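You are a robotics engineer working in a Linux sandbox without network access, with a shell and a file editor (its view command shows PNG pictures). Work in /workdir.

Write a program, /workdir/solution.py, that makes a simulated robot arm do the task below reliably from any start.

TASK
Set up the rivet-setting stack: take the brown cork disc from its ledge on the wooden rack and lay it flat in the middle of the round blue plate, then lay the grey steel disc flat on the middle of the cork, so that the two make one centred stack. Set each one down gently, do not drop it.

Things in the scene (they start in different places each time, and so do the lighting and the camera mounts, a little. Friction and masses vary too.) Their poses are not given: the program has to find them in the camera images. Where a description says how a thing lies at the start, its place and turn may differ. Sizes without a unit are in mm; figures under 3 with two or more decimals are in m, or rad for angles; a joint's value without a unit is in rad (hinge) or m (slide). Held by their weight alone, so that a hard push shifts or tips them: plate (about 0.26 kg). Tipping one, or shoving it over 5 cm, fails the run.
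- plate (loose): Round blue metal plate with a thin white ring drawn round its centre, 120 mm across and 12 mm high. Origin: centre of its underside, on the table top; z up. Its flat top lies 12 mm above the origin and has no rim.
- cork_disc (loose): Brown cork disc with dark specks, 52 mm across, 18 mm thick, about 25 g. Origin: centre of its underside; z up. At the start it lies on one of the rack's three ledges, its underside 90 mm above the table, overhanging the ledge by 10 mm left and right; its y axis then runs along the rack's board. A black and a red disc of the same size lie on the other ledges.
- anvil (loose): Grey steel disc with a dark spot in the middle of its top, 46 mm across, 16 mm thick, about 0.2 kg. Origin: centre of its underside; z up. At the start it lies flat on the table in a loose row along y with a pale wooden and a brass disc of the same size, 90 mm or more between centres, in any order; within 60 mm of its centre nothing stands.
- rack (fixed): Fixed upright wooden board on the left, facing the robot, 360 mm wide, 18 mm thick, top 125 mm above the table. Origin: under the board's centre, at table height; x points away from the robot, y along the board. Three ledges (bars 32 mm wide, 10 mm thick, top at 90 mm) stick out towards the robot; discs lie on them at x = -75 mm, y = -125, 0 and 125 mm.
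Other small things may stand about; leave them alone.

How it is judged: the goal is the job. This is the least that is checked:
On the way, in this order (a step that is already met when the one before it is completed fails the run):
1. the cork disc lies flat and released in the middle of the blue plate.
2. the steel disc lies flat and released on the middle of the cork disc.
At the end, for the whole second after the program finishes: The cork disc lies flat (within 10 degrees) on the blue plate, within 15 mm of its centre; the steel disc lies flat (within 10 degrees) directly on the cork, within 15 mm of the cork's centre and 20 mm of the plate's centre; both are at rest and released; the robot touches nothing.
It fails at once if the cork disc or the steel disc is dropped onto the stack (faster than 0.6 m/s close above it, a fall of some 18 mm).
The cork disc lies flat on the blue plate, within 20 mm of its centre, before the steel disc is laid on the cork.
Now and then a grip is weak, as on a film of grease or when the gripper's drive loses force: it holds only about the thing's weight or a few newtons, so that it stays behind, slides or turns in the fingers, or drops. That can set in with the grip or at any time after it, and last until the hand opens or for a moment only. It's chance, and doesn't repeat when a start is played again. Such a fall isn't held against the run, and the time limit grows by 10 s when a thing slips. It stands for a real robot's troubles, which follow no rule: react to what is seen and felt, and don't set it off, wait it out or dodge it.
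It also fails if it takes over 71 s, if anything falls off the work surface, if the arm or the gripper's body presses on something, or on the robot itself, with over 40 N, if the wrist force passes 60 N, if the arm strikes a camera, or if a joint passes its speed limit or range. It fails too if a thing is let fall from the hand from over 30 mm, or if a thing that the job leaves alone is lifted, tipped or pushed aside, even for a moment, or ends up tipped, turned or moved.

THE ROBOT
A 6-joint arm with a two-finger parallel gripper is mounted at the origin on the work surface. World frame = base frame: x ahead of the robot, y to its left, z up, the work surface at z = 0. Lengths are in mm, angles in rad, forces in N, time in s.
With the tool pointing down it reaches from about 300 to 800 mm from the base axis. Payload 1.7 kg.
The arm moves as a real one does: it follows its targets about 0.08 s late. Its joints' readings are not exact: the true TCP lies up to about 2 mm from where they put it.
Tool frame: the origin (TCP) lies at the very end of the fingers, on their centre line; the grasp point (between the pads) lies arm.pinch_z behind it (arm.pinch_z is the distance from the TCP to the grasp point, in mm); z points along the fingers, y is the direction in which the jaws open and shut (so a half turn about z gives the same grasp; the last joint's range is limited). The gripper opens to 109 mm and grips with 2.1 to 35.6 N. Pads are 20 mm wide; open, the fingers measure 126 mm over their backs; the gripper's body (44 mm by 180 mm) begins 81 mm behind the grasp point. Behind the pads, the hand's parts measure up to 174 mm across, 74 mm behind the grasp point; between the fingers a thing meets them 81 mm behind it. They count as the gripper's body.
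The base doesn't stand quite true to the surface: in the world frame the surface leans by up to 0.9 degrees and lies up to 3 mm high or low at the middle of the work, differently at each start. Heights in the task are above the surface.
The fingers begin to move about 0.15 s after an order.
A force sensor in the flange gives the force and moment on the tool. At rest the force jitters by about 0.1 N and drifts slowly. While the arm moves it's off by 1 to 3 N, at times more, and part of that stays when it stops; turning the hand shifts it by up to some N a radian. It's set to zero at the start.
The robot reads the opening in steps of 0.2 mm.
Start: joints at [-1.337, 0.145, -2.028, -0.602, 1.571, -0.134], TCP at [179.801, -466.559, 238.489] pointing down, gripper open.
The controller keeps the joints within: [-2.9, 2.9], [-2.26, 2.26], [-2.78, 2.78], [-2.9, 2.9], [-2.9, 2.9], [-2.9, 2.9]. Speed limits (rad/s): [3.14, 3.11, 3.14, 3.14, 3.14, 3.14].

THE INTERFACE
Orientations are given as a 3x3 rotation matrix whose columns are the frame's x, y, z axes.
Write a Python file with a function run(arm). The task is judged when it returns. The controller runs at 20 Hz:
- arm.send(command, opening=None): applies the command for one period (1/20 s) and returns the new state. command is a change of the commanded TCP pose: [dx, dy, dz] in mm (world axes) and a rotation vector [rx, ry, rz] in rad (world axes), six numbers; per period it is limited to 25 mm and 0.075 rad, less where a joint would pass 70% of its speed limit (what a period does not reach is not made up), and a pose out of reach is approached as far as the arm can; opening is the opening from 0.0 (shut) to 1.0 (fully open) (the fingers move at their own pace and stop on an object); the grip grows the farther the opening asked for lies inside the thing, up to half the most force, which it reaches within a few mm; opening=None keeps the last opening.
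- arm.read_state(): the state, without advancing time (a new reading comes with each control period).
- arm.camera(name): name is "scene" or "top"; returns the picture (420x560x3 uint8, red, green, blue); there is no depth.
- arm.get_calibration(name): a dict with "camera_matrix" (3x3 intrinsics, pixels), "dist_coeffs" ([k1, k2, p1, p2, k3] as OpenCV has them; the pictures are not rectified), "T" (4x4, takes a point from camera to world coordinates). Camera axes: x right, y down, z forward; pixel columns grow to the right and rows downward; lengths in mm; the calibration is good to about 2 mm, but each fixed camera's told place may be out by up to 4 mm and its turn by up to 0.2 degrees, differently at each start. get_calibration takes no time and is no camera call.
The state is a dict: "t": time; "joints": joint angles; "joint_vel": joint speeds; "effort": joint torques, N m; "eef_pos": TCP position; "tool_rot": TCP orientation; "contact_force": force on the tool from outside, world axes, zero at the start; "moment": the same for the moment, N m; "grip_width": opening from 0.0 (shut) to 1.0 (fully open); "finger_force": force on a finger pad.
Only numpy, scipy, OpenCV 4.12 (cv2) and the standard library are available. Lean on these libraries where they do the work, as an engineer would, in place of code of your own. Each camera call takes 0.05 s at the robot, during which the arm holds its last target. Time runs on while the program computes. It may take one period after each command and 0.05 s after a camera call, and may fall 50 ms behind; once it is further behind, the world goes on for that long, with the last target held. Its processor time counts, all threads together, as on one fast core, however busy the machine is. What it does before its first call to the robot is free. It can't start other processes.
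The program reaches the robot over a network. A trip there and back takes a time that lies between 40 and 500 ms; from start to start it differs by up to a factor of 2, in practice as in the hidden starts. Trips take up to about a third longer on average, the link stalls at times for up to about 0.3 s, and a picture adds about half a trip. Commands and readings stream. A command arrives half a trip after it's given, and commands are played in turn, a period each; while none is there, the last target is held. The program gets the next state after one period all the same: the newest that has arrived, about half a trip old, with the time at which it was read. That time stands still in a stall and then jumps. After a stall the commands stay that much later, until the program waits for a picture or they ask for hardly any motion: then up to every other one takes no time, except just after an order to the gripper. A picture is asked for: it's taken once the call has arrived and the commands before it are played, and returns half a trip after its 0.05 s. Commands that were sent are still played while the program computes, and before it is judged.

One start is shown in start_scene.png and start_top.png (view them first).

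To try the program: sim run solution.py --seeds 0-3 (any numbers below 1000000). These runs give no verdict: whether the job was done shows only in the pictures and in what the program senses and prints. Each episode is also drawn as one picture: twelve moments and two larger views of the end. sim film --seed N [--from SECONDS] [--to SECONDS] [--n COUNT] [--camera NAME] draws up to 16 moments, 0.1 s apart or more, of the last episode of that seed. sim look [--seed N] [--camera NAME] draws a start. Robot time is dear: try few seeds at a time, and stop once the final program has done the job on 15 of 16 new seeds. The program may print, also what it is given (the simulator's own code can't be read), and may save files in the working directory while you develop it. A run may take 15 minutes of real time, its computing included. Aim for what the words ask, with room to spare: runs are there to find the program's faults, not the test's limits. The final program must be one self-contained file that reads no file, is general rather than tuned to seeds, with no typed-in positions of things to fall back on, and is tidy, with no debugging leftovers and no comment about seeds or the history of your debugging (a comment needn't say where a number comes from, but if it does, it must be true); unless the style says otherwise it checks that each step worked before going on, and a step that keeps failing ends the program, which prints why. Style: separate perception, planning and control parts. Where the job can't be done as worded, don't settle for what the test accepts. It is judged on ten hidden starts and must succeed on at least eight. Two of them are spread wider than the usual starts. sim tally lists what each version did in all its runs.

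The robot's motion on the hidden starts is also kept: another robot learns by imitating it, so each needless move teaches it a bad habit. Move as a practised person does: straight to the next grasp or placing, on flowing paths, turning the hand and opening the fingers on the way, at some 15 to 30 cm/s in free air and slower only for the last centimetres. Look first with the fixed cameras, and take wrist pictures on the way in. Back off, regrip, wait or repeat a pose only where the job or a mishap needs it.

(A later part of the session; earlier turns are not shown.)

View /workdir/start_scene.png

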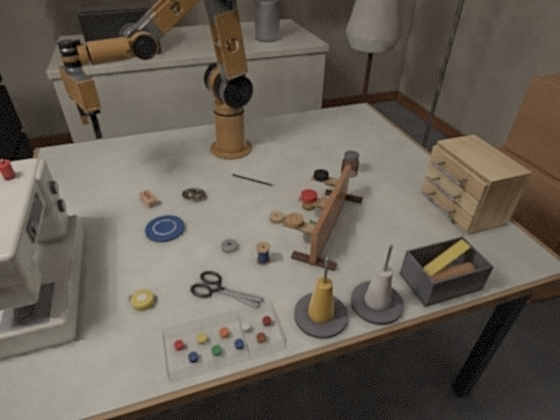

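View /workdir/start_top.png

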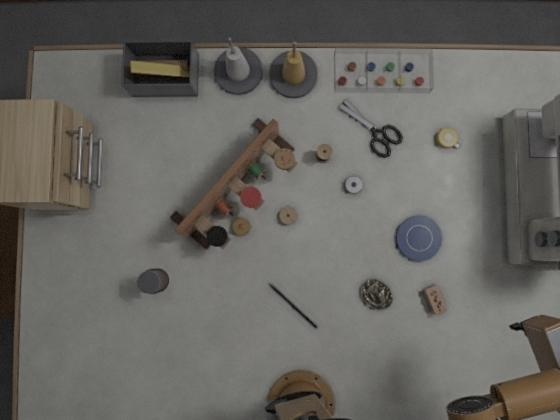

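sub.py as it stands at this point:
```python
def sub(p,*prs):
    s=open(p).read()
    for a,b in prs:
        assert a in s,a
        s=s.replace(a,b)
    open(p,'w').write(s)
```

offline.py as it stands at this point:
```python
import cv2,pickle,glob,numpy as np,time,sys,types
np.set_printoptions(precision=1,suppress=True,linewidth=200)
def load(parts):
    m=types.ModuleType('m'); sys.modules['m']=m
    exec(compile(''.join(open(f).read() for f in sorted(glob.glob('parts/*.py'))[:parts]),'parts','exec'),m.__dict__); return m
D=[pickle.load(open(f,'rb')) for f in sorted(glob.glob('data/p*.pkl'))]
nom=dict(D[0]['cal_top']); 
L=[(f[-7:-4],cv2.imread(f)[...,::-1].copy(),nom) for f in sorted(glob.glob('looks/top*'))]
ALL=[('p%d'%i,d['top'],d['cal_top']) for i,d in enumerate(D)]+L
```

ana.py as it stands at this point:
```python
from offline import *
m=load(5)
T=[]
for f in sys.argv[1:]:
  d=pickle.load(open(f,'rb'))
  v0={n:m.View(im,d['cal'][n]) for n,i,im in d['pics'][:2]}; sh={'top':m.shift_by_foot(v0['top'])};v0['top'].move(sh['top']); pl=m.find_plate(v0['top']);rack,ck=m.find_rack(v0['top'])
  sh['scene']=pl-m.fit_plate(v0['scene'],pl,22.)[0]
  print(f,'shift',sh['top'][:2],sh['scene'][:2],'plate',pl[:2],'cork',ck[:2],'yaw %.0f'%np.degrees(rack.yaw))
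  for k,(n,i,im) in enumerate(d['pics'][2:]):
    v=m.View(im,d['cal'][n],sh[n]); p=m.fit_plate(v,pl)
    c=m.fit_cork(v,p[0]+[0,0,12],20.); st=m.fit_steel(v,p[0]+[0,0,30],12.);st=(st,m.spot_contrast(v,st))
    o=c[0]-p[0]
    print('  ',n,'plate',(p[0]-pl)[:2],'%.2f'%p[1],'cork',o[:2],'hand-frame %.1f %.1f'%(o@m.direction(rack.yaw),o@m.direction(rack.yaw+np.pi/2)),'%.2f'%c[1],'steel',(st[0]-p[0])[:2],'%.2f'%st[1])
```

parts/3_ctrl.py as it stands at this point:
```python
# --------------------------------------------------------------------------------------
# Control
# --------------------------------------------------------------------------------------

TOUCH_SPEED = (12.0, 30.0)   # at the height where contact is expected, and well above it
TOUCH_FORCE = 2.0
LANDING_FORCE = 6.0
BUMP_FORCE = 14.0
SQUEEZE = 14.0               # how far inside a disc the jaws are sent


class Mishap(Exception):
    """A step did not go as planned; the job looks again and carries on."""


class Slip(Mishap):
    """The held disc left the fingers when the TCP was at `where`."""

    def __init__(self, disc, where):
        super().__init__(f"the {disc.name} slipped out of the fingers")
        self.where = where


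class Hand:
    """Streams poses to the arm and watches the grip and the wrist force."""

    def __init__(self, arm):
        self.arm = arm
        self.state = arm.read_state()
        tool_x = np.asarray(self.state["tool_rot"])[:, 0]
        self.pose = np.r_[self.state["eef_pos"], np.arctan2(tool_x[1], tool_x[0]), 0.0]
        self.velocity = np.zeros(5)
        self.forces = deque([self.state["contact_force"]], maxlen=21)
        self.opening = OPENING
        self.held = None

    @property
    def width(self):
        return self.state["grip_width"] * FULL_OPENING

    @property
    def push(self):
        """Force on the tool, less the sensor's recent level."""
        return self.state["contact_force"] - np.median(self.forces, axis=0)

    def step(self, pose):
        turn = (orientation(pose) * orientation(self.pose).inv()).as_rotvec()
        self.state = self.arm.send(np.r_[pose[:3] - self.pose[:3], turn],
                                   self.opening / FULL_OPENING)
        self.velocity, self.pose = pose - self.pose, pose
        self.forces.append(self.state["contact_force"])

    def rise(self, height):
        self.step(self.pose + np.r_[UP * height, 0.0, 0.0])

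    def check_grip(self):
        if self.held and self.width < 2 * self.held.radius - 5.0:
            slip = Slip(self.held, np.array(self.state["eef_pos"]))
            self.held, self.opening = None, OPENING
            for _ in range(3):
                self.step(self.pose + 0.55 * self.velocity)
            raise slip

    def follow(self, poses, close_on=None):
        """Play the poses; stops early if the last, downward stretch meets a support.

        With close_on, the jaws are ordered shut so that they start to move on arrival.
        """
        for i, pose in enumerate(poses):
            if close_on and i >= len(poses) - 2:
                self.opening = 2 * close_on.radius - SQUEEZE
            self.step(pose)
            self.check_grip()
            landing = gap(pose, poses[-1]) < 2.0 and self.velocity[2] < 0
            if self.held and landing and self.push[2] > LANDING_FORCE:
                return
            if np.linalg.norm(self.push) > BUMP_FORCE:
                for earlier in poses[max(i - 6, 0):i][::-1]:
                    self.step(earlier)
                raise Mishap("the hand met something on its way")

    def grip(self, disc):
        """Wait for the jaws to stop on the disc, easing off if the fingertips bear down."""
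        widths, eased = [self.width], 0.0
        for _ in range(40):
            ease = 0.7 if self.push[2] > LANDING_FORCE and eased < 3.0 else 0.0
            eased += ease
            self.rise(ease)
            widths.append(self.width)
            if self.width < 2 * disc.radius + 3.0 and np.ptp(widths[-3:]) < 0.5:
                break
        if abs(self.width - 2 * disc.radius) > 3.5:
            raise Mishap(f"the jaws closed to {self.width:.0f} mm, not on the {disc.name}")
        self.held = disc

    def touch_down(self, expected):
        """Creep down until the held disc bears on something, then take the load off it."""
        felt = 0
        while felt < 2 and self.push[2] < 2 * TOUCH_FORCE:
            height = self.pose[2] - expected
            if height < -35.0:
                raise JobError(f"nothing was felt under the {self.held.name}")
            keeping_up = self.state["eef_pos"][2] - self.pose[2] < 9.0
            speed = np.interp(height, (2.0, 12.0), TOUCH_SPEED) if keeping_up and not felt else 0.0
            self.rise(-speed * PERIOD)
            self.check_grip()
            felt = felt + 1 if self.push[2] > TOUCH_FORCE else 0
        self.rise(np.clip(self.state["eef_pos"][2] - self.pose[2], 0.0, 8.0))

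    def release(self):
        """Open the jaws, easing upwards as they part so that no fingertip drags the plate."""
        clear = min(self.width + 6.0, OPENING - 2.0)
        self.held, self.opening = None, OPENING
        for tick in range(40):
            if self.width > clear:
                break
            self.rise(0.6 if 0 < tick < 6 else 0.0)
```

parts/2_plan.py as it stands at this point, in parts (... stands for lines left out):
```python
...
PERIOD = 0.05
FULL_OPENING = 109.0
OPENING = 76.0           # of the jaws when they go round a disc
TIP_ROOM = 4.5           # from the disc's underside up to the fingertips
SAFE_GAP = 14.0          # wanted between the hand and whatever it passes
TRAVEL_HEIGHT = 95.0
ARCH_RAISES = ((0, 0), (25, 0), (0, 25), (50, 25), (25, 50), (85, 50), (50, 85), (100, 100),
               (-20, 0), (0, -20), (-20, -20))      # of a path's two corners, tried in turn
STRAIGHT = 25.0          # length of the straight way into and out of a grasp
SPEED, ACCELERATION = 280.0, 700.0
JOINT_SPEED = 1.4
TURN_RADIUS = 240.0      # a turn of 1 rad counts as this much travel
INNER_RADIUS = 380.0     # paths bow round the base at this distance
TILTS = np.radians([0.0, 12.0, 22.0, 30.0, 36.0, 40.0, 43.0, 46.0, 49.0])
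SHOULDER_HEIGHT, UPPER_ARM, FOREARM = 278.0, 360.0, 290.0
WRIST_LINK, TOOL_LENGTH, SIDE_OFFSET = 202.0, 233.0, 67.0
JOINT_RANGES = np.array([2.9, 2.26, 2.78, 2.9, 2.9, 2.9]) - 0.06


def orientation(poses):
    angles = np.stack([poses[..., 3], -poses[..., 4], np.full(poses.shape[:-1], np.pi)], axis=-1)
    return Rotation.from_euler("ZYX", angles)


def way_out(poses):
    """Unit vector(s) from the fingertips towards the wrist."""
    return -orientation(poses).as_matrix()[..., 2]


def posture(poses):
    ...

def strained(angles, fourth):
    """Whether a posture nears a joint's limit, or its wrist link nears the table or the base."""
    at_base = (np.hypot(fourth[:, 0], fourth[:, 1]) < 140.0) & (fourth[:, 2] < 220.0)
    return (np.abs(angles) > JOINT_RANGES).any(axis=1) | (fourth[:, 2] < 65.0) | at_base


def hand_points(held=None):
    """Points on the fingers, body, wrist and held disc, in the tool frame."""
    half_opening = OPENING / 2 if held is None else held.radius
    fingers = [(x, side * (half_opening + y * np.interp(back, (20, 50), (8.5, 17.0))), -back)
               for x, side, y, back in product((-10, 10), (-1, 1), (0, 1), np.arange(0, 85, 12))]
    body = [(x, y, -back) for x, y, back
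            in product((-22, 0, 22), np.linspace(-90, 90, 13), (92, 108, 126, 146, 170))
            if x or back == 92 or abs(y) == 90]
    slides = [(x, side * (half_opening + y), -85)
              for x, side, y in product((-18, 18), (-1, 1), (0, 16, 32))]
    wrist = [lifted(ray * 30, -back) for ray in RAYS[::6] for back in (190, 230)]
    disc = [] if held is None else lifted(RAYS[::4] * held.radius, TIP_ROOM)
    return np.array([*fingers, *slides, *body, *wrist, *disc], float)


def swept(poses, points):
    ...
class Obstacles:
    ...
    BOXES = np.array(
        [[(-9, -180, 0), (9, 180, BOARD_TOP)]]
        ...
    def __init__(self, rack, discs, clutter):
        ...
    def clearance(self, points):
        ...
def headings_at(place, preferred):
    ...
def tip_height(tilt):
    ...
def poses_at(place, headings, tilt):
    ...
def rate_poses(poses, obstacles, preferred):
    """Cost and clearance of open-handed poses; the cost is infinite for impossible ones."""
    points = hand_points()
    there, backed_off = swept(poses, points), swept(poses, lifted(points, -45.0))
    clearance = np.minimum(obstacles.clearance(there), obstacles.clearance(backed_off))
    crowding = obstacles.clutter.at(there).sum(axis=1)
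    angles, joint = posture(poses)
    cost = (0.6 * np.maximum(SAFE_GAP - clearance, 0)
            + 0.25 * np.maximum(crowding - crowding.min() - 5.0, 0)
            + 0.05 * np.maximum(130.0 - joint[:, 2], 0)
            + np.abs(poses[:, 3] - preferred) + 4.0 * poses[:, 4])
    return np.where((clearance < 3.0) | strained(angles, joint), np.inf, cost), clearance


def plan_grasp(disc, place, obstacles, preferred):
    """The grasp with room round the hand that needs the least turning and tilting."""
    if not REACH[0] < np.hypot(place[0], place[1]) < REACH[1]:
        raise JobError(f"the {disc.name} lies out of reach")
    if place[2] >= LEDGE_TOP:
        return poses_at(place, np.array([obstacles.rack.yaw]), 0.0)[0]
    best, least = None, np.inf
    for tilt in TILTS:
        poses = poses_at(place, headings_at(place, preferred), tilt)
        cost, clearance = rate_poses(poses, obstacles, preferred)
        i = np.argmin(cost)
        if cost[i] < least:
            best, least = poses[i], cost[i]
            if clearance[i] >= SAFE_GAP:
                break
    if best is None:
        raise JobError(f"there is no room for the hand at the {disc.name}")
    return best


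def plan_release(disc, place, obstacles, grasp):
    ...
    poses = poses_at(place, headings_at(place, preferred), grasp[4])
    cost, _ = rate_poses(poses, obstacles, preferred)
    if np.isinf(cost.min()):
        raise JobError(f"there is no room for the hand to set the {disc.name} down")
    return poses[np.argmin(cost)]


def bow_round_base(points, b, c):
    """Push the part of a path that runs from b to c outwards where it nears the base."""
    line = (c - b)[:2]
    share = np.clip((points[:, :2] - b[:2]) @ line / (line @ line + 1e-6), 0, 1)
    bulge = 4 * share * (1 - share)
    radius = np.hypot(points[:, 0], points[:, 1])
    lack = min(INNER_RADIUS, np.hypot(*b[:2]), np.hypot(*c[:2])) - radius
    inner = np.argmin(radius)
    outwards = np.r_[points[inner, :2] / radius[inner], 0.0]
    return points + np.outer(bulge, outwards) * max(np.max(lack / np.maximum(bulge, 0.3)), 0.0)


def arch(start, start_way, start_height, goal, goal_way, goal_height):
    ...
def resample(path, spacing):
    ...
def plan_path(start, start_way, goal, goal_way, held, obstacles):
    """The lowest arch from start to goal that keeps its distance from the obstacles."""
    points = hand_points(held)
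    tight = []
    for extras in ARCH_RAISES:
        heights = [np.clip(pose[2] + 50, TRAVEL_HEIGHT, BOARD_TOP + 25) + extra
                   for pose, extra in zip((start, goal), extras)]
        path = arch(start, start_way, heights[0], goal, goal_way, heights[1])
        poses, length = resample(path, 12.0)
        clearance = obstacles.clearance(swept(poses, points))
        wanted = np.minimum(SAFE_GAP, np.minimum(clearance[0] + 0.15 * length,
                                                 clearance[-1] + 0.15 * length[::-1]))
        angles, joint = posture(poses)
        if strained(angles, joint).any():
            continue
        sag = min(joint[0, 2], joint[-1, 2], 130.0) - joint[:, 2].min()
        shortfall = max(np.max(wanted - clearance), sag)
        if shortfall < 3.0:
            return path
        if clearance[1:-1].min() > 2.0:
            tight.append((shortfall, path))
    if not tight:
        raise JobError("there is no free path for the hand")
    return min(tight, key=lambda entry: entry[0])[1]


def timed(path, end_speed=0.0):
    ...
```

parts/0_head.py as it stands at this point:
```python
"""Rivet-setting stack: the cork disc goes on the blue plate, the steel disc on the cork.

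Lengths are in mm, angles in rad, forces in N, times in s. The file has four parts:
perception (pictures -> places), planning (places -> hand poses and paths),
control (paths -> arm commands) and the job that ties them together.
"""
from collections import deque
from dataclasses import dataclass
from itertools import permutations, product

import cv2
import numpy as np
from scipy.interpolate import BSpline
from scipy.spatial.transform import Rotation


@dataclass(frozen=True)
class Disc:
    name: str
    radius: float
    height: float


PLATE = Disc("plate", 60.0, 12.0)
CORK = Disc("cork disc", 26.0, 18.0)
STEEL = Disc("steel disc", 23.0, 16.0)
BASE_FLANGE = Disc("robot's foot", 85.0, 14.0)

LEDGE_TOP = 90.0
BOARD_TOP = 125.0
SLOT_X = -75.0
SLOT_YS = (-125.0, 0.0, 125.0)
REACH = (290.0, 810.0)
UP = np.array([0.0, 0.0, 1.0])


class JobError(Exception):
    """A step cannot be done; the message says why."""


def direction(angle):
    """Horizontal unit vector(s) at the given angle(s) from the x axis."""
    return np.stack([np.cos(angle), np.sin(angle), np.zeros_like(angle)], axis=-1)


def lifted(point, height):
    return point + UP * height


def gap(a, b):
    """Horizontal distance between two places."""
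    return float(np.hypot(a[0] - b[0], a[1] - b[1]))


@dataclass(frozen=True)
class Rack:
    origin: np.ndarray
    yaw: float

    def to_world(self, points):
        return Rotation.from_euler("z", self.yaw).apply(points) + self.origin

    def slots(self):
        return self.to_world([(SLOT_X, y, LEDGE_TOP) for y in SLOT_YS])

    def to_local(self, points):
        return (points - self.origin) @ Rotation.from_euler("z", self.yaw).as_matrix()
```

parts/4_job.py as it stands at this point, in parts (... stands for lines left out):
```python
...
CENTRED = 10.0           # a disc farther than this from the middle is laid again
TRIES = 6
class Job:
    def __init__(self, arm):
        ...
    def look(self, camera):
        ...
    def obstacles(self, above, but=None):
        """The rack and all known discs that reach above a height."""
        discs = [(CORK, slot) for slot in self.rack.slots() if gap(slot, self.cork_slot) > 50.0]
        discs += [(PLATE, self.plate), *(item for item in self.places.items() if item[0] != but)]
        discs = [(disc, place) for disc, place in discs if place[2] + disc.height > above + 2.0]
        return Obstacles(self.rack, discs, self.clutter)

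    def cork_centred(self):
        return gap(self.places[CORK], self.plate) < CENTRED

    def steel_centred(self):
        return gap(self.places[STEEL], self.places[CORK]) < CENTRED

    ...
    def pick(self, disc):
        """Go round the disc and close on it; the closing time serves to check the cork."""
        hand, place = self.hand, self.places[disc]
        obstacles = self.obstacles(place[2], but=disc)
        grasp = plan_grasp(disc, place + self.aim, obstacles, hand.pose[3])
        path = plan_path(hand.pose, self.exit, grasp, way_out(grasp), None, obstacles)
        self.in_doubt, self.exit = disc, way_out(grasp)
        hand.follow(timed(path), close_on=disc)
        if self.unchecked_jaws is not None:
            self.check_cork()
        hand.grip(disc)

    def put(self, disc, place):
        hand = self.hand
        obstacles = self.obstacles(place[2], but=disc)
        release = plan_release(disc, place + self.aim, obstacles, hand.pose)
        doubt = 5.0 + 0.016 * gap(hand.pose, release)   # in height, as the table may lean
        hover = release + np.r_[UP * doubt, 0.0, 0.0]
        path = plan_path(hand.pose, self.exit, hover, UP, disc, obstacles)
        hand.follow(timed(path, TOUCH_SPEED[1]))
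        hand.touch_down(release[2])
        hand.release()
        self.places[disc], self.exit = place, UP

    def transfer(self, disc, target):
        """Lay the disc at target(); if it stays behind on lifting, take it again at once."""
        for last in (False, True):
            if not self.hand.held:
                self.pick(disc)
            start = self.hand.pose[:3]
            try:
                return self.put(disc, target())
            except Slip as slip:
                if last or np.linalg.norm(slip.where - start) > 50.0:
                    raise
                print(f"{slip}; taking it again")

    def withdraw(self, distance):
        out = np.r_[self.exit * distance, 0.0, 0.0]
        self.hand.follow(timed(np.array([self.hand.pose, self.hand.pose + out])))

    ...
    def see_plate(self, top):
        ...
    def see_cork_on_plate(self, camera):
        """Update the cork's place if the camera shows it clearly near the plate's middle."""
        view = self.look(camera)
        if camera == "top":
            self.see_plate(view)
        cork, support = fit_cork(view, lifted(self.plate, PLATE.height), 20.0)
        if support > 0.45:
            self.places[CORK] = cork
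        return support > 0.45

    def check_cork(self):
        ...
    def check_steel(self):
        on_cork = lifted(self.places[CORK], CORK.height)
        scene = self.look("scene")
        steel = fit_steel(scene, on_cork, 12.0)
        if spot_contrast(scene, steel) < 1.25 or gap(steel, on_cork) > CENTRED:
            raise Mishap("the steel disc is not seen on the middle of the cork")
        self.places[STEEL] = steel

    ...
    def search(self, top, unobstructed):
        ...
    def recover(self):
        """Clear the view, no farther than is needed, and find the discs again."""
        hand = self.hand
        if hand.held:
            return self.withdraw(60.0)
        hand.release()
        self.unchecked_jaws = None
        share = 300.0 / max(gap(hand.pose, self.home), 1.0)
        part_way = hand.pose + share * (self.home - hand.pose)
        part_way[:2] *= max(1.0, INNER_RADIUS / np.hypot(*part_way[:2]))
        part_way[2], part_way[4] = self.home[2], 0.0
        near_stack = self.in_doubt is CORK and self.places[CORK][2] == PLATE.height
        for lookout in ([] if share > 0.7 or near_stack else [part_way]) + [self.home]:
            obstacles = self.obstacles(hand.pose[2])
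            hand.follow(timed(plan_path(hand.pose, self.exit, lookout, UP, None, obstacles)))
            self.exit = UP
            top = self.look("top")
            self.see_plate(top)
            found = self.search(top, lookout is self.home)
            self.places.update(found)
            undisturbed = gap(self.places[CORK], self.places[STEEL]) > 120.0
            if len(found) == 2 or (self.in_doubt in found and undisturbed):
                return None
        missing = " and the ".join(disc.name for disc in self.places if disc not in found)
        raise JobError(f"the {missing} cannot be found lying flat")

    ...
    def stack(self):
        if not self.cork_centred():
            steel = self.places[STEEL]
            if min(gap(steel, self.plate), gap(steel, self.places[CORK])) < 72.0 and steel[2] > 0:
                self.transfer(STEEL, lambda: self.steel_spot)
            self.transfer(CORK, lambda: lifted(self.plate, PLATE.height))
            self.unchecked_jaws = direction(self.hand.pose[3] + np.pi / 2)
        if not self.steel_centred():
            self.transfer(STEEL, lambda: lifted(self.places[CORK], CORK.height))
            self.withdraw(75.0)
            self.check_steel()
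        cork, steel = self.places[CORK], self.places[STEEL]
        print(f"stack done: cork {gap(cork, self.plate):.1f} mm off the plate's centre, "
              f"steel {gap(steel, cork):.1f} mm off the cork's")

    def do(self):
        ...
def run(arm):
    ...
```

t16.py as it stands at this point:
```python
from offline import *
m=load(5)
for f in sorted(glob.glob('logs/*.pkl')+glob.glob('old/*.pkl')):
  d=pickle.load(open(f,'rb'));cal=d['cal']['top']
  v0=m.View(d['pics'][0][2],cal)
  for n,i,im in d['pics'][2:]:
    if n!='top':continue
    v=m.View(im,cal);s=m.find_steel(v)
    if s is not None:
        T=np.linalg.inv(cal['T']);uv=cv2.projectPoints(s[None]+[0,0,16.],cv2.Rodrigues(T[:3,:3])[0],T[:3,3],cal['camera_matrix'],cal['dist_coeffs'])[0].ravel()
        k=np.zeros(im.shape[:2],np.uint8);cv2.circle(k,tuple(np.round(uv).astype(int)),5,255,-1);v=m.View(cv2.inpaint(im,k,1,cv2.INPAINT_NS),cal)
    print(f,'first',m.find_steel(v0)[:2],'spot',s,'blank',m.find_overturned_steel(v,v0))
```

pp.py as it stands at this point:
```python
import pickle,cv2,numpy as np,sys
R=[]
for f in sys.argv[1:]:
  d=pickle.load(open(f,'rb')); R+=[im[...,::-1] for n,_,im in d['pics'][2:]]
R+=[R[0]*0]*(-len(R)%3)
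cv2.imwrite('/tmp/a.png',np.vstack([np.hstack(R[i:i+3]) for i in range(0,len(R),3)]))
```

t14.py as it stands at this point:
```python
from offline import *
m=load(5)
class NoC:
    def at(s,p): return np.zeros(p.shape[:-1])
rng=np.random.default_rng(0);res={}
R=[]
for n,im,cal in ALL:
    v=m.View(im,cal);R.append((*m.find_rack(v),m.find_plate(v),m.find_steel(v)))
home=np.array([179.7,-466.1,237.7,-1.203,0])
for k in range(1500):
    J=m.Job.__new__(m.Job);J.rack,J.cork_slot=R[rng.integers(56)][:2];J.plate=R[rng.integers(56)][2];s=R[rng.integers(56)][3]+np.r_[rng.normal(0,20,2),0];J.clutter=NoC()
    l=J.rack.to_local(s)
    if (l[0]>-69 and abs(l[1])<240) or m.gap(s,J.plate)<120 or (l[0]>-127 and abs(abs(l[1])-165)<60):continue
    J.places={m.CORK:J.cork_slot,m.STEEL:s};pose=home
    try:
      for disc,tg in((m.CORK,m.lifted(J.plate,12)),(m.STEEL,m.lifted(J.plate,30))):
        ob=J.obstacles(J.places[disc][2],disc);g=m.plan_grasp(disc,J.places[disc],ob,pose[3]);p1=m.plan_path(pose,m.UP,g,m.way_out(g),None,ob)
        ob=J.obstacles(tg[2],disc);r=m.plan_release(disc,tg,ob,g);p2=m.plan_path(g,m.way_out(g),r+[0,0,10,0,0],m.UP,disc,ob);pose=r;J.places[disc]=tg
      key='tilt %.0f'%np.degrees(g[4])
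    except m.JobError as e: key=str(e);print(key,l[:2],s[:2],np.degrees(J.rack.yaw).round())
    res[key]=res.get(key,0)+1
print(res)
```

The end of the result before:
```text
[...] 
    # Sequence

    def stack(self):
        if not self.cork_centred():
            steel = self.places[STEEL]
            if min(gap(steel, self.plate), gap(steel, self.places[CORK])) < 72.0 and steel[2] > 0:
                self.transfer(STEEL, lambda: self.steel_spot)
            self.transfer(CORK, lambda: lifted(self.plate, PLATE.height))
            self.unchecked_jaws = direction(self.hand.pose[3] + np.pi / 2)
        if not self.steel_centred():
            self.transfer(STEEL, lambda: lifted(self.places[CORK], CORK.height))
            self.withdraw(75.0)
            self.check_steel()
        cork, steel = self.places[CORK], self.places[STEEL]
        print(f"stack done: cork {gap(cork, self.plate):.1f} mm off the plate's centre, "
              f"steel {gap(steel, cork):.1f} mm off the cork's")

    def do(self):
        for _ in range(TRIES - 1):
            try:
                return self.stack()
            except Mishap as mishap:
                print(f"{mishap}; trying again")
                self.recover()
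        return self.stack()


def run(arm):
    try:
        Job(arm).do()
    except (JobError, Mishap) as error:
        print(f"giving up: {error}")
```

```bash
cd /workdir; python3 - <<'E'
from sub import sub
s=open('parts/3_ctrl.py').read()
old=s[s.index('    def touch_down'):s.index('    def release')]
sub('parts/3_ctrl.py',(old,'''    def touch_down(self, expected):
        """Creep down until the held disc bears on something, then take the load off it."""
        while self.pose[2] > expected - 35.0:
            lag = self.state["eef_pos"][2] - self.pose[2]
            if self.push[2] > TOUCH_FORCE:
                # The arm follows late, so a true contact still shows in the next reading.
                felt_at = self.state["t"]
                self.rise(np.clip(lag, 0.0, 8.0))
                while self.state["t"] == felt_at:
                    self.rise(0.0)
                if self.push[2] > TOUCH_FORCE:
                    return
            else:
                speed = np.interp(self.pose[2] - expected, (2.0, 12.0), TOUCH_SPEED)
                self.rise(-speed * PERIOD if lag < 9.0 else 0.0)
            self.check_grip()
        raise JobError(f"nothing was felt under the {self.held.name}")

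'''),("TOUCH_FORCE = 2.0","TOUCH_FORCE = 2.8"))
sub('parts/2_plan.py',("def hand_points(held=None):","def hand_points(held=None, tilt=0.0):"),
('''    disc = [] if held is None else lifted(RAYS[::4] * held.radius, TIP_ROOM)
''','''    disc = []
    if held:
        level = orientation(np.array([0.0, 0.0, 0.0, 0.0, tilt])).inv()
        disc = level.apply(lifted(RAYS[::4] * held.radius, -tip_height(tilt)))
'''),("points = hand_points(held)","points = hand_points(held, start[4])"))
sub('parts/0_head.py',("(290.0, 810.0)","(280.0, 820.0)"))
sub('parts/4_job.py',
('''    def transfer(self, disc, target):
        """Lay the disc at target(); if it stays behind on lifting, take it again at once."""''','''    def transfer(self, disc, onto):
        """Lay a disc on another; if it stays behind on lifting, take it again at once."""'''),
("self.put(disc, target())","self.put(disc, self.top_of(onto))"),
("lambda: self.steel_spot","onto=None"),("lambda: lifted(self.plate, PLATE.height)","onto=PLATE"),("lambda: lifted(self.places[CORK], CORK.height)","onto=CORK"),
('''    def cork_centred''','''    def top_of(self, disc):
        """The middle of a disc's top; with no disc, the free spot where the steel disc first lay."""
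        if disc is None:
            return self.steel_spot
        return lifted(self.plate if disc is PLATE else self.places[disc], disc.height)

    def cork_centred'''),
("fit_cork(view, lifted(self.plate, PLATE.height), 20.0)","fit_cork(view, self.top_of(PLATE), 20.0)"),
("on_cork = lifted(self.places[CORK], CORK.height)","on_cork = self.top_of(CORK)"),
('''            return self.withdraw(60.0)
        hand.release()
        self.unchecked_jaws = None
''','''            self.withdraw(60.0)
            return
        hand.release()
'''),
('''            self.places.update(found)
''','''            self.places.update(found)
            if CORK in found:
                self.unchecked_jaws = None
'''),("                return None\n","                return\n"),
("with no disc, the free spot where the steel disc first lay","for None, the free spot where the steel disc first lay"))
import pickle,glob,numpy as np
M=[];B=[]
for f in glob.glob('logs/*.pkl')+glob.glob('old/*.pkl'):
    L=pickle.load(open(f,'rb'))['log'];F=np.array([s['contact_force'] for _,_,s in L]);C=np.array([c for c,_,_ in L]);O=np.array([o for _,o,_ in L])
    P=np.array([F[i]-np.median(F[max(i-20,0):i+1],axis=0) for i in range(len(F))])
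    B.append(np.linalg.norm(P[np.hypot(C[:,0],C[:,1])>3],axis=1).max())
    for i in range(1,len(O)):
        if O[i]>.5 and O[i-1]<.5 and L[i][2]['finger_force']>3 and C[i-4,2]<0:
            j=i-7;k=j
            while -1.6<C[k,2]<=0 and abs(C[k,:2]).sum()<.01:k-=1
            if k<j: M.append((P[k:j,2].max(),P[k-8:k,2].max()))
M=np.array(M);print(len(M),np.sort(M[:,0])[-6:],np.sort(M[:,1])[-6:],max(B))
E
python3 t14.py | tail -1; mkdir -p looks2; for s in $(seq 1000 1099); do f=$(sim look --seed $s --camera top | awk '{print $2}'); mv $f looks2/top_$s.png; done
cat > t17.py <<'E'
from offline import *
m=load(5)
class NoC:
    def at(s,p): return np.zeros(p.shape[:-1])
home=np.array([179.7,-466.1,237.7,-1.203,0]);T=[];K=[]
for f in sorted(glob.glob('looks2/*')):
    im=cv2.imread(f)[...,::-1].copy();v=m.View(im,nom);pose=home
    try:
      J=m.Job.__new__(m.Job);J.plate=m.find_plate(v);J.rack,J.cork_slot=m.find_rack(v);s=m.find_steel(v);J.clutter=NoC()
      g=np.stack([*np.meshgrid(np.arange(-45,45,1.),np.arange(-45,45,1.)),np.zeros((90,90))],-1);u=cv2.undistort(im,nom['camera_matrix'],nom['dist_coeffs'])[...,::-1].copy()
      if s is None: print(f,'no steel');continue
      a=v.sample(g+J.cork_slot+[0,0,18],u);cv2.circle(a,(45,45),26,(0,255,0),1);b=v.sample(g+s+[0,0,16],u);cv2.circle(b,(45,45),23,(0,255,0),1);T.append(np.hstack([a,b]))
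      K.append((m.steel_likeness(v,s[None])[0],m.fit_plate(v,J.plate)[1],J.plate[1],np.hypot(*J.cork_slot[:2]),np.hypot(*s[:2])))
      J.places={m.CORK:J.cork_slot,m.STEEL:s}
      for disc,tg in((m.CORK,m.lifted(J.plate,12)),(m.STEEL,m.lifted(J.plate,30))):
        ob=J.obstacles(J.places[disc][2],disc);g=m.plan_grasp(disc,J.places[disc],ob,pose[3]);p1=m.plan_path(pose,m.UP,g,m.way_out(g),None,ob)
        ob=J.obstacles(tg[2],disc);r=m.plan_release(disc,tg,ob,g);p2=m.plan_path(g,m.way_out(g),r+[0,0,10,0,0],m.UP,disc,ob);pose=r;J.places[disc]=tg
      if g[4]>0: print(f,'tilt',np.degrees(g[4]),J.rack.to_local(s))
    except m.JobError as e: print(f,e,J.rack.to_local(s))
np.set_printoptions(precision=2);print(np.min(K,0),np.max(K,0))
T+=[T[0]*0]*(-len(T)%10);cv2.imwrite('/tmp/a.png',np.vstack([np.hstack(T[i:i+10]) for i in range(0,len(T),10)]))
E
python3 t17.py
```

View /tmp/a.png

```text
42 [1.15434836 1.16914026 1.19145501 1.19289918 1.23139307 1.59358939] [2.16412318 2.40279878 2.61265136 2.8869731  3.34212036 3.47681815] 6.748739174346195
{'tilt 0': 1278, 'tilt 36': 10, 'tilt 12': 44, 'tilt 30': 15, 'tilt 43': 2, 'tilt 22': 23, 'tilt 46': 2, 'tilt 49': 2, 'there is no free path for the hand': 5}
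looks2/top_1042.png tilt 29.999999999999996 [-100.5  -54.9   -0. ]
looks2/top_1055.png tilt 12.000000000000002 [-122.2  -22.4   -0. ]
looks2/top_1063.png tilt 22.0 [-120.2   45.4   -0. ]
looks2/top_1074.png tilt 12.000000000000002 [-140.4  -92.    -0. ]
looks2/top_1076.png tilt 12.000000000000002 [-124.6   45.9   -0. ]
looks2/top_1093.png tilt 12.000000000000002 [-129.9  -24.8    0. ]
[   0.57    0.45 -464.52  471.77  407.75] [   0.96    0.85 -106.78  742.6   626.84]
```

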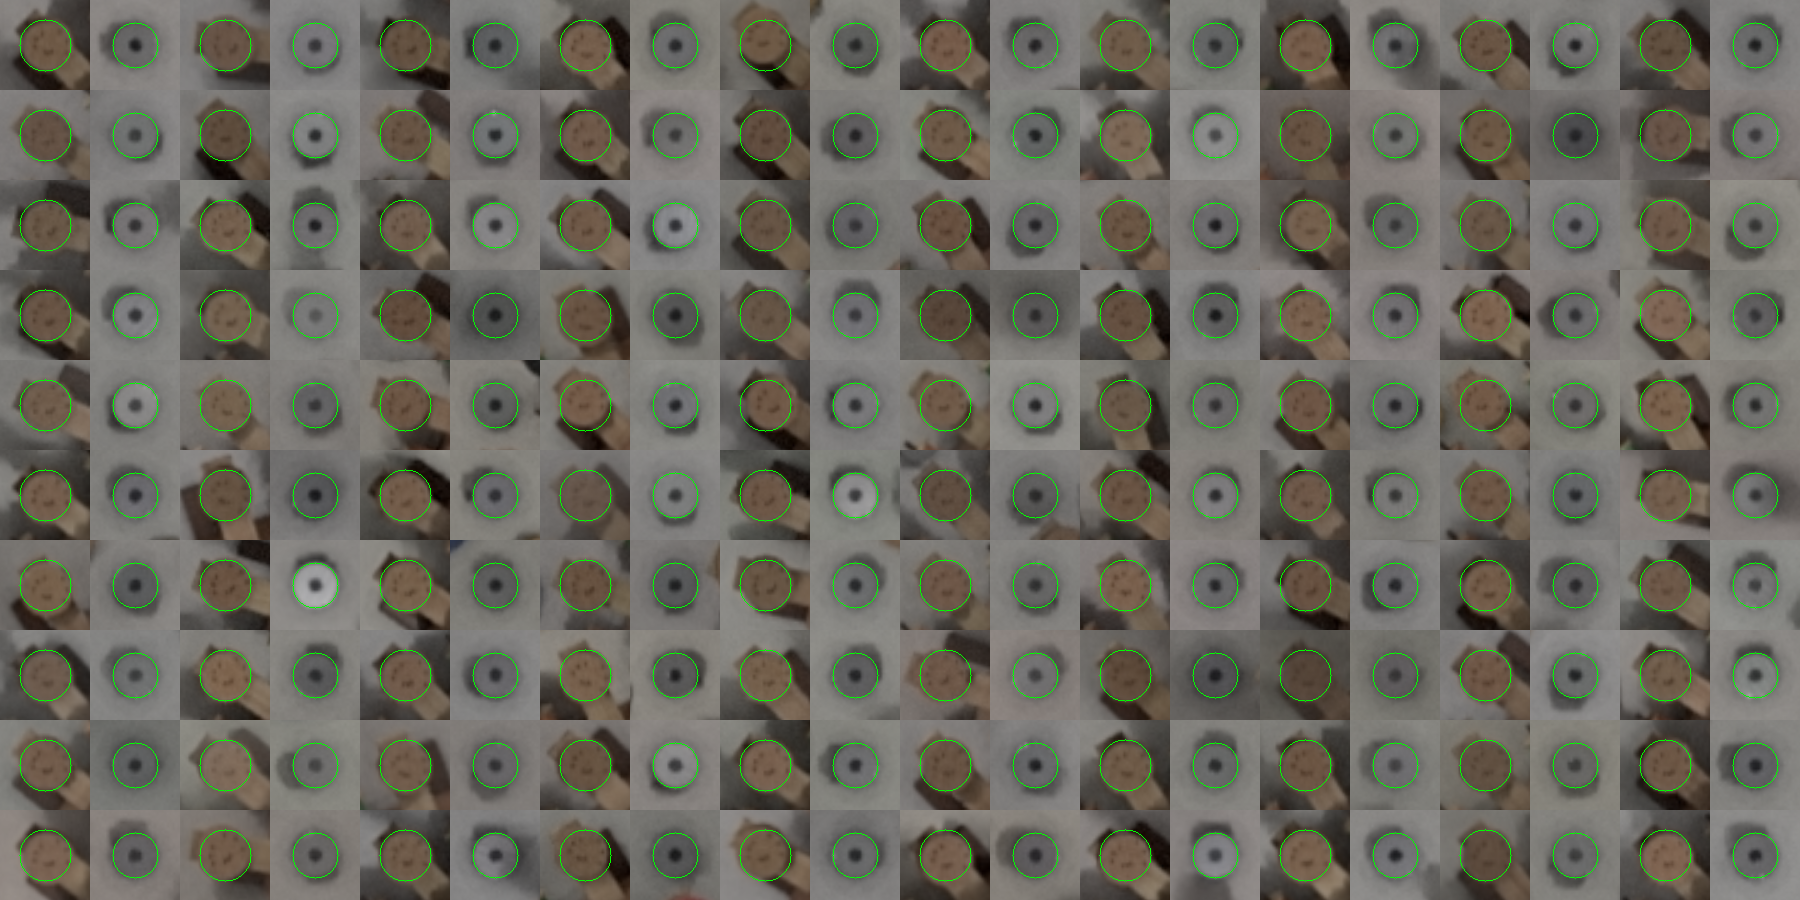

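```bash
cd /workdir; python3 - <<'E'
from offline import *
m=load(5)
for f in sorted(glob.glob('looks2/*')):
    v=m.View(cv2.imread(f)[...,::-1].copy(),nom);p=m.find_plate(v)
    if p[1]<-420: print(f,p,np.degrees(m.find_rack(v)[0].yaw))
E
mk(){ (cat parts/*.py wrap.py; echo "INJECT=$1") > dev.py; }; mv logs/* old/; mk "{2:190}"; sim run dev.py --seeds 1; mk "{}"; sim run dev.py --seeds 1042
```

```text
looks2/top_1088.png [ 467.9 -464.5    0. ] 48.196069689448834
seed 1: ran (28.88 s, 0.37 s of it while the program computed)
  peaks (forces smoothed over 0.04 s; joint_speed as a share of its limit): {'wrist_N': 9.8, 'joint_speed': 0.26}
  printed:
    the steel disc slipped out of the fingers; trying again
    the steel disc lies with its spot downwards
    the steel disc is not seen on the middle of the cork; trying again
    the steel disc lies with its spot downwards
    stack done: cork 4.0 mm off the plate's centre, steel 4.7 mm off the cork's
    /workdir/logs/16184977191.pkl
seed 1 drawn, picture: /workdir/pics/film_30_1.png
1 run
seed 1042: ran (10.06 s, 0.09 s of it while the program computed)
  peaks (forces smoothed over 0.04 s; joint_speed as a share of its limit): {'wrist_N': 12.64, 'joint_speed': 0.2}
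  printed:
    giving up: there is no free path for the hand
    /workdir/logs/16197261646.pkl
seed 1042 drawn, picture: /workdir/pics/film_31_1042.png
1 run
```

```bash
cd /workdir; cat > t18.py <<'E'
from offline import *
m=load(5)
d=pickle.load(open('logs/16197261646.pkl','rb'))
class A:
    def read_state(s):return d['s0']
    def camera(s,n):return d['pics'][n=='scene'][2]
    def get_calibration(s,n):return d['cal'][n]
J=m.Job(A());s=J.places[m.STEEL];print(s,J.rack.to_local(s),np.degrees(J.rack.yaw),J.plate)
st=d['log'][-1][2];pose=np.r_[d['s0']['eef_pos']+sum(c[:3] for c,_,_ in d['log']),np.arctan2(st['tool_rot'][1,0],st['tool_rot'][0,0]),0];print(pose)
J.places[m.CORK]=J.top_of(m.PLATE);ob=J.obstacles(0,m.STEEL);g=m.plan_grasp(m.STEEL,s,ob,pose[3]);print(g[:3],np.degrees(g[3:]))
for h in (75,95,120):
  P,L=m.resample(m.arch(pose,m.UP,95,g,m.way_out(g),h),12.);a,j=m.posture(P);print(ob.clearance(m.swept(P,m.hand_points())),np.degrees(a[:,3]),np.hypot(j[:,0],j[:,1]),j[:,2],sep='\n')
E
python3 t18.py
```

```text
[450.8 140.7   0. ] [-101.8  -54.4   -0. ] 19.66346937963774 [ 446.5 -232.9    0. ]
[ 446.5 -232.9   17.4    0.2    0. ]
[453.2 141.5   8.5] [19.7 30. ]
[ 5.4 13.3 17.7 26.8 36.2 44.9 51.9 56.4 59.  60.2 60.5 60.3 61.8 65.1 70.1 76.3 79.  82.8 87.7 87.6 79.3 71.6 64.9 59.3 55.2 52.6 50.  47.4 45.  43.4 44.6 39.1 33.5 29.4 25.3 22.1 20.8 20.  19.4
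 19.2 19.2 18.3]
[ -80.7  -78.5  -76.3  -74.   -72.   -70.6  -70.1  -70.5  -71.5  -73.1  -75.2  -77.7  -80.5  -83.5  -86.8  -90.3  -94.1  -98.  -102.3 -106.7 -111.3 -116.1 -121.  -126.1 -131.1 -136.1 -140.9 -145.5
 -149.8 -153.6 -157.  -159.8 -162.  -163.4 -164.2 -164.2 -163.6 -162.4 -161.1 -159.8 -158.6 -157.3]
[304.5 304.5 304.5 304.  301.9 298.1 292.5 285.9 278.7 271.3 263.7 256.  248.4 240.7 233.2 225.7 218.4 211.3 204.4 197.7 191.4 185.3 179.6 174.2 169.3 164.8 160.7 157.1 154.1 151.6 149.6 148.6 148.4
 149.3 151.4 154.7 159.2 164.8 170.7 176.6 182.4 188.2]
[250.4 262.6 274.7 286.8 298.3 307.8 314.3 317.9 319.2 318.7 316.8 313.9 310.3 306.3 302.1 297.5 292.6 287.4 282.  276.3 270.4 264.3 258.  251.6 245.  238.4 231.7 225.  218.4 212.  205.7 199.3 192.6
 185.7 178.5 170.7 162.3 153.2 143.2 132.7 122.1 111.5]
[ 5.4 13.3 17.8 26.9 36.5 45.4 52.9 58.  61.3 63.2 64.2 64.6 66.5 70.1 75.2 81.4 86.  90.  95.  91.  83.2 76.2 70.2 65.4 62.2 60.  57.8 55.6 53.5 52.8 53.5 47.1 42.2 37.4 32.2 26.5 21.1 20.2 19.5
 19.2 19.1 19.2 18.3]
[ -80.7  -78.5  -76.2  -74.   -72.   -70.5  -69.9  -70.2  -71.1  -72.5  -74.4  -76.7  -79.4  -82.3  -85.4  -88.8  -92.4  -96.2 -100.3 -104.6 -109.2 -114.  -119.  -124.1 -129.4 -134.6 -139.8 -144.8
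 -149.5 -153.9 -157.7 -160.9 -163.3 -164.9 -165.6 -165.6 -164.9 -163.7 -162.4 -161.1 -159.8 -158.6 -157.3]
[304.5 304.5 304.5 303.9 301.8 297.8 292.1 285.3 277.9 270.2 262.3 254.3 246.2 238.2 230.3 222.5 214.9 207.4 200.2 193.2 186.5 180.1 174.  168.3 163.1 158.2 153.9 150.  146.6 143.8 141.7 140.6 140.7
 141.9 144.5 148.3 153.2 158.8 164.8 170.7 176.5 182.4 188.2]
[250.4 262.6 274.9 287.  298.5 308.3 315.3 319.5 321.5 321.8 320.7 318.4 315.5 312.2 308.6 304.6 300.4 295.9 291.1 286.  280.8 275.3 269.6 263.8 257.8 251.8 245.7 239.7 233.7 227.8 221.9 215.5 208.6
 200.9 192.6 183.4 173.8 164.1 154.  143.5 132.8 122.2 111.5]
[  5.4  13.3  17.7  26.7  36.3  45.5  53.5  59.5  63.7  66.7  68.6  69.8  71.9  75.6  80.6  86.7  93.7  98.1 103.1  99.2  92.3  86.1  81.   77.1  74.6  73.1  71.8  70.4  69.3  68.8  69.9  65.4  60.5
  55.1  48.3  40.6  32.9  26.2  20.3  19.7  19.3  19.2  19.2  19.2  18.3]
[ -80.7  -78.5  -76.3  -74.   -72.   -70.5  -69.7  -69.7  -70.4  -71.5  -73.1  -75.1  -77.5  -80.   -82.8  -85.8  -89.1  -92.6  -96.3 -100.3 -104.5 -109.  -113.8 -118.8 -124.  -129.4 -134.9 -140.4
 -145.8 -151.  -155.7 -159.9 -163.3 -165.6 -167.  -167.4 -167.1 -166.2 -164.9 -163.6 -162.3 -161.1 -159.8 -158.6 -157.3]
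[304.5 304.5 304.5 303.9 301.8 297.9 292.3 285.5 278.  270.  261.9 253.6 245.3 237.  228.7 220.6 212.6 204.8 197.1 189.8 182.6 175.8 169.3 163.2 157.5 152.1 147.3 142.9 138.9 135.6 132.9 131.3 130.9
 131.9 134.3 137.8 142.4 147.6 153.3 159.2 165.  170.8 176.6 182.4 188.2]
[250.4 262.5 274.7 286.8 298.3 308.3 316.  321.1 324.2 325.6 325.5 324.4 322.4 320.1 317.4 314.5 311.2 307.7 303.8 299.8 295.5 291.  286.3 281.4 276.4 271.3 266.1 260.9 255.7 250.7 245.5 239.5 232.5
 224.5 215.4 205.4 195.1 184.7 174.6 164.3 153.8 143.3 132.7 122.1 111.5]
```

```bash
cd /workdir; python3 - <<'E'
from sub import sub
s=open('parts/2_plan.py').read()
old=s[s.index('def plan_grasp'):s.index('def bow_round_base')]
sub('parts/2_plan.py',(old,'''def ranked(poses, cost):
    """The possible poses, cheapest first."""
    order = np.argsort(cost)
    return poses[order[np.isfinite(cost[order])]]


def grasp_poses(place, obstacles, preferred):
    """Grasps with room round the hand, those that need the least turning and tilting first."""
    if place[2] >= LEDGE_TOP:
        return poses_at(place, np.array([obstacles.rack.yaw]), 0.0)
    poses, costs = [], []
    for tilt in TILTS:
        poses.append(poses_at(place, headings_at(place, preferred), tilt))
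        cost, clearance = rate_poses(poses[-1], obstacles, preferred)
        costs.append(cost)
        if np.isfinite(cost.min()) and clearance[np.argmin(cost)] >= SAFE_GAP:
            break
    return ranked(np.vstack(poses), np.concatenate(costs))


def release_poses(place, obstacles, grasp):
    """Poses that lay the held disc flat at the place, with the tilt it was taken with.

    An upright hand turns as little as it can; a tilted one swings round with the arm.
    """
    preferred = grasp[3]
    if grasp[4] > 0.0:
        preferred += np.arctan2(place[1], place[0]) - np.arctan2(grasp[1], grasp[0])
    poses = poses_at(place, headings_at(place, preferred), grasp[4])
    return ranked(poses, rate_poses(poses, obstacles, preferred)[0])


'''),
('''    return np.where((clearance < 3.0) | strained(angles, joint), np.inf, cost), clearance''',
'''    impossible = (clearance < 3.0) | strained(angles, joint)
    for distance in (45.0, 90.0):
        impossible |= strained(*posture(poses + np.pad(way_out(poses) * distance, ((0, 0), (0, 2)))))
    return np.where(impossible, np.inf, cost), clearance'''),
('''keeps its distance from the obstacles."""
    points''','''keeps its distance from the obstacles, or None."""
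    points'''),
('''    if not tight:
        raise JobError("there is no free path for the hand")
    return min(tight, key=lambda entry: entry[0])[1]
''','''    return min(tight, key=lambda entry: entry[0])[1] if tight else None


def plan_pick(start, start_way, disc, place, obstacles):
    """The path to the best grasp that can be reached."""
    if not REACH[0] < np.hypot(place[0], place[1]) < REACH[1]:
        raise JobError(f"the {disc.name} lies out of reach")
    for grasp in grasp_poses(place, obstacles, start[3])[:20]:
        path = plan_path(start, start_way, grasp, way_out(grasp), None, obstacles)
        if path is not None:
            return path
    raise JobError(f"there is no room for the hand at the {disc.name}")


def plan_put(start, start_way, disc, place, obstacles):
    """The path that brings the held disc just above the place, and the TCP's height at contact."""
    doubt = 5.0 + 0.016 * gap(start, place)      # in height, as the table may lean
    for release in release_poses(place, obstacles, start)[:20]:
        path = plan_path(start, start_way, shifted(release, UP * doubt), UP, disc, obstacles)
        if path is not None:
            return path, release[2]
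    raise JobError(f"there is no room for the hand to set the {disc.name} down")
'''),
("poses + np.pad(way_out(poses) * distance, ((0, 0), (0, 2)))","shifted(poses, way_out(poses) * distance)"),
('''def way_out(''','''def shifted(poses, offset):
    return np.concatenate([poses[..., :3] + offset, poses[..., 3:]], axis=-1)


def way_out('''))
sub('parts/3_ctrl.py',("self.pose + np.r_[UP * height, 0.0, 0.0]","shifted(self.pose, UP * height)"))
s=open('parts/4_job.py').read()
old=s[s.index('        obstacles = self.obstacles(place[2], but=disc)\n        release'):s.index('        hand.release()\n        self.places[disc]')]
sub('parts/4_job.py',('''        grasp = plan_grasp(disc, place + self.aim, obstacles, hand.pose[3])
        path = plan_path(hand.pose, self.exit, grasp, way_out(grasp), None, obstacles)
        self.in_doubt, self.exit = disc, way_out(grasp)''','''        path = plan_pick(hand.pose, self.exit, disc, place + self.aim, obstacles)
        self.in_doubt, self.exit = disc, way_out(path[-1])'''),
(old,'''        obstacles = self.obstacles(place[2], but=disc)
        path, contact_height = plan_put(hand.pose, self.exit, disc, place + self.aim, obstacles)
        hand.follow(timed(path, TOUCH_SPEED[1]))
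        hand.touch_down(contact_height)
'''),
('''        out = np.r_[self.exit * distance, 0.0, 0.0]
        self.hand.follow(timed(np.array([self.hand.pose, self.hand.pose + out])))''','''        pose = self.hand.pose
        self.hand.follow(timed(np.array([pose, shifted(pose, self.exit * distance)])))'''),
('''            obstacles = self.obstacles(hand.pose[2])
            hand.follow(timed(plan_path(hand.pose, self.exit, lookout, UP, None, obstacles)))
''','''            path = plan_path(hand.pose, self.exit, lookout, UP, None, self.obstacles(hand.pose[2]))
            if path is None:
                raise JobError("there is no free path out of the camera's view")
            hand.follow(timed(path))
'''))
for f in('t14.py','t17.py'):
    s=open(f).read()
    s=s.replace("g=m.plan_grasp(disc,J.places[disc],ob,pose[3]);p1=m.plan_path(pose,m.UP,g,m.way_out(g),None,ob)","g=m.plan_pick(pose,m.UP,disc,J.places[disc],ob)[-1]").replace("r=m.plan_release(disc,tg,ob,g);p2=m.plan_path(g,m.way_out(g),r+[0,0,10,0,0],m.UP,disc,ob)","r=m.plan_put(g,m.way_out(g),disc,tg,ob)[0][-1]")
    s=s.replace("range(1500)","range(4000)")
    open(f,'w').write(s)
E
python3 t14.py; python3 t17.py;  (cat parts/*.py wrap.py; echo "INJECT={}") > dev.py; sim run dev.py --seeds 1042;  sim run dev.py --seeds 1088
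```

```text
there is no room for the hand to set the steel disc down [-88.5  78.5] [412.6 257.6] 54.0
there is no room for the hand to set the steel disc down [-75.2 -25.8] [484.2 167.6] 22.0
there is no room for the hand to set the steel disc down [-102.9   39.8] [433.7 217.7] 22.0
there is no room for the hand at the steel disc [-70.2  50.1] [450.8 217.4] 50.0
there is no room for the hand at the steel disc [-82.3  54. ] [497.8 215. ] 21.0
there is no room for the hand at the steel disc [-74.9  51.8] [521.  213.9] 30.0
there is no room for the hand at the steel disc [-75.3 -48.6] [494.2 137.3] 18.0
there is no room for the hand at the steel disc [-76.   93.7] [430.1 215.7] 46.0
there is no room for the hand at the steel disc [-73.   92.4] [528.6 292.2] 34.0
there is no room for the hand to set the steel disc down [-70.7  25.5] [482.7 172.1] 46.0
there is no room for the hand to set the steel disc down [-75.3   5.6] [472.2 196.6] 22.0
{'tilt 0': 3330, 'tilt 36': 29, 'tilt 12': 128, 'tilt 30': 42, 'tilt 43': 5, 'tilt 22': 60, 'tilt 46': 6, 'tilt 49': 3, 'there is no room for the hand to set the steel disc down': 5, 'tilt 40': 11, 'there is no room for the hand at the steel disc': 6}
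looks2/top_1042.png tilt 29.999999999999996 [-100.5  -54.9   -0. ]
looks2/top_1055.png tilt 12.000000000000002 [-122.2  -22.4   -0. ]
looks2/top_1063.png tilt 22.0 [-120.2   45.4   -0. ]
looks2/top_1074.png tilt 12.000000000000002 [-140.4  -92.    -0. ]
looks2/top_1076.png tilt 12.000000000000002 [-124.6   45.9   -0. ]
looks2/top_1093.png tilt 12.000000000000002 [-129.9  -24.8    0. ]
[   0.57    0.45 -464.52  471.77  407.75] [   0.96    0.85 -106.78  742.6   626.84]
seed 1042: ran (20.29 s, 0.15 s of it while the program computed)
  peaks (forces smoothed over 0.04 s; joint_speed as a share of its limit): {'wrist_N': 12.64, 'joint_speed': 0.43}
  printed:
    the steel disc is not seen on the middle of the cork; trying again
    stack done: cork 2.9 mm off the plate's centre, steel 2.9 mm off the cork's
    /workdir/logs/16351598301.pkl
seed 1042 drawn, picture: /workdir/pics/film_32_1042.png
1 run
seed 1088: ran (20.33 s, 0.09 s of it while the program computed)
  peaks (forces smoothed over 0.04 s; joint_speed as a share of its limit): {'wrist_N': 10.32, 'joint_speed': 0.23}
  printed:
    stack done: cork 5.0 mm off the plate's centre, steel 1.1 mm off the cork's
    /workdir/logs/16371417719.pkl
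seed 1088 drawn, picture: /workdir/pics/film_33_1088.png
1 run
```

```bash
cd /workdir; python3 pp.py logs/163*; python3 ana.py logs/163*
```

View /tmp/a.png

```text
logs/16351598301.pkl shift [-0.4 -1. ] [-2.   2.4] plate [ 446.5 -232.9] cork [458.7 201.5] yaw 20
   top plate [-0.1 -0.1] 0.77 cork [-2.2  1.8] hand-frame -1.5 2.4 0.66 steel [0.2 7.3] 1.15
   scene plate [-1.4  0.6] 0.38 cork [ 3.4 -1. ] hand-frame 2.9 -2.1 0.27 steel [ 3.7 -0.5] 1.20
   top plate [-0.1 -0.1] 0.77 cork [-2.8  3.2] hand-frame -1.6 4.0 0.34 steel [-0.2 -0.4] 2.04
logs/16371417719.pkl shift [-0.7  2.5] [-11.2  -0.2] plate [ 472.5 -449.2] cork [612.3 202.4] yaw 49
   top plate [0.1 0.1] 0.51 cork [2.4 4.4] hand-frame 4.9 1.1 0.48 steel [-5.  -2.5] 0.98
   scene plate [-2.1  0.6] 0.50 cork [3.8 1.2] hand-frame 3.4 -2.1 0.42 steel [4.6 4.7] 1.52
```

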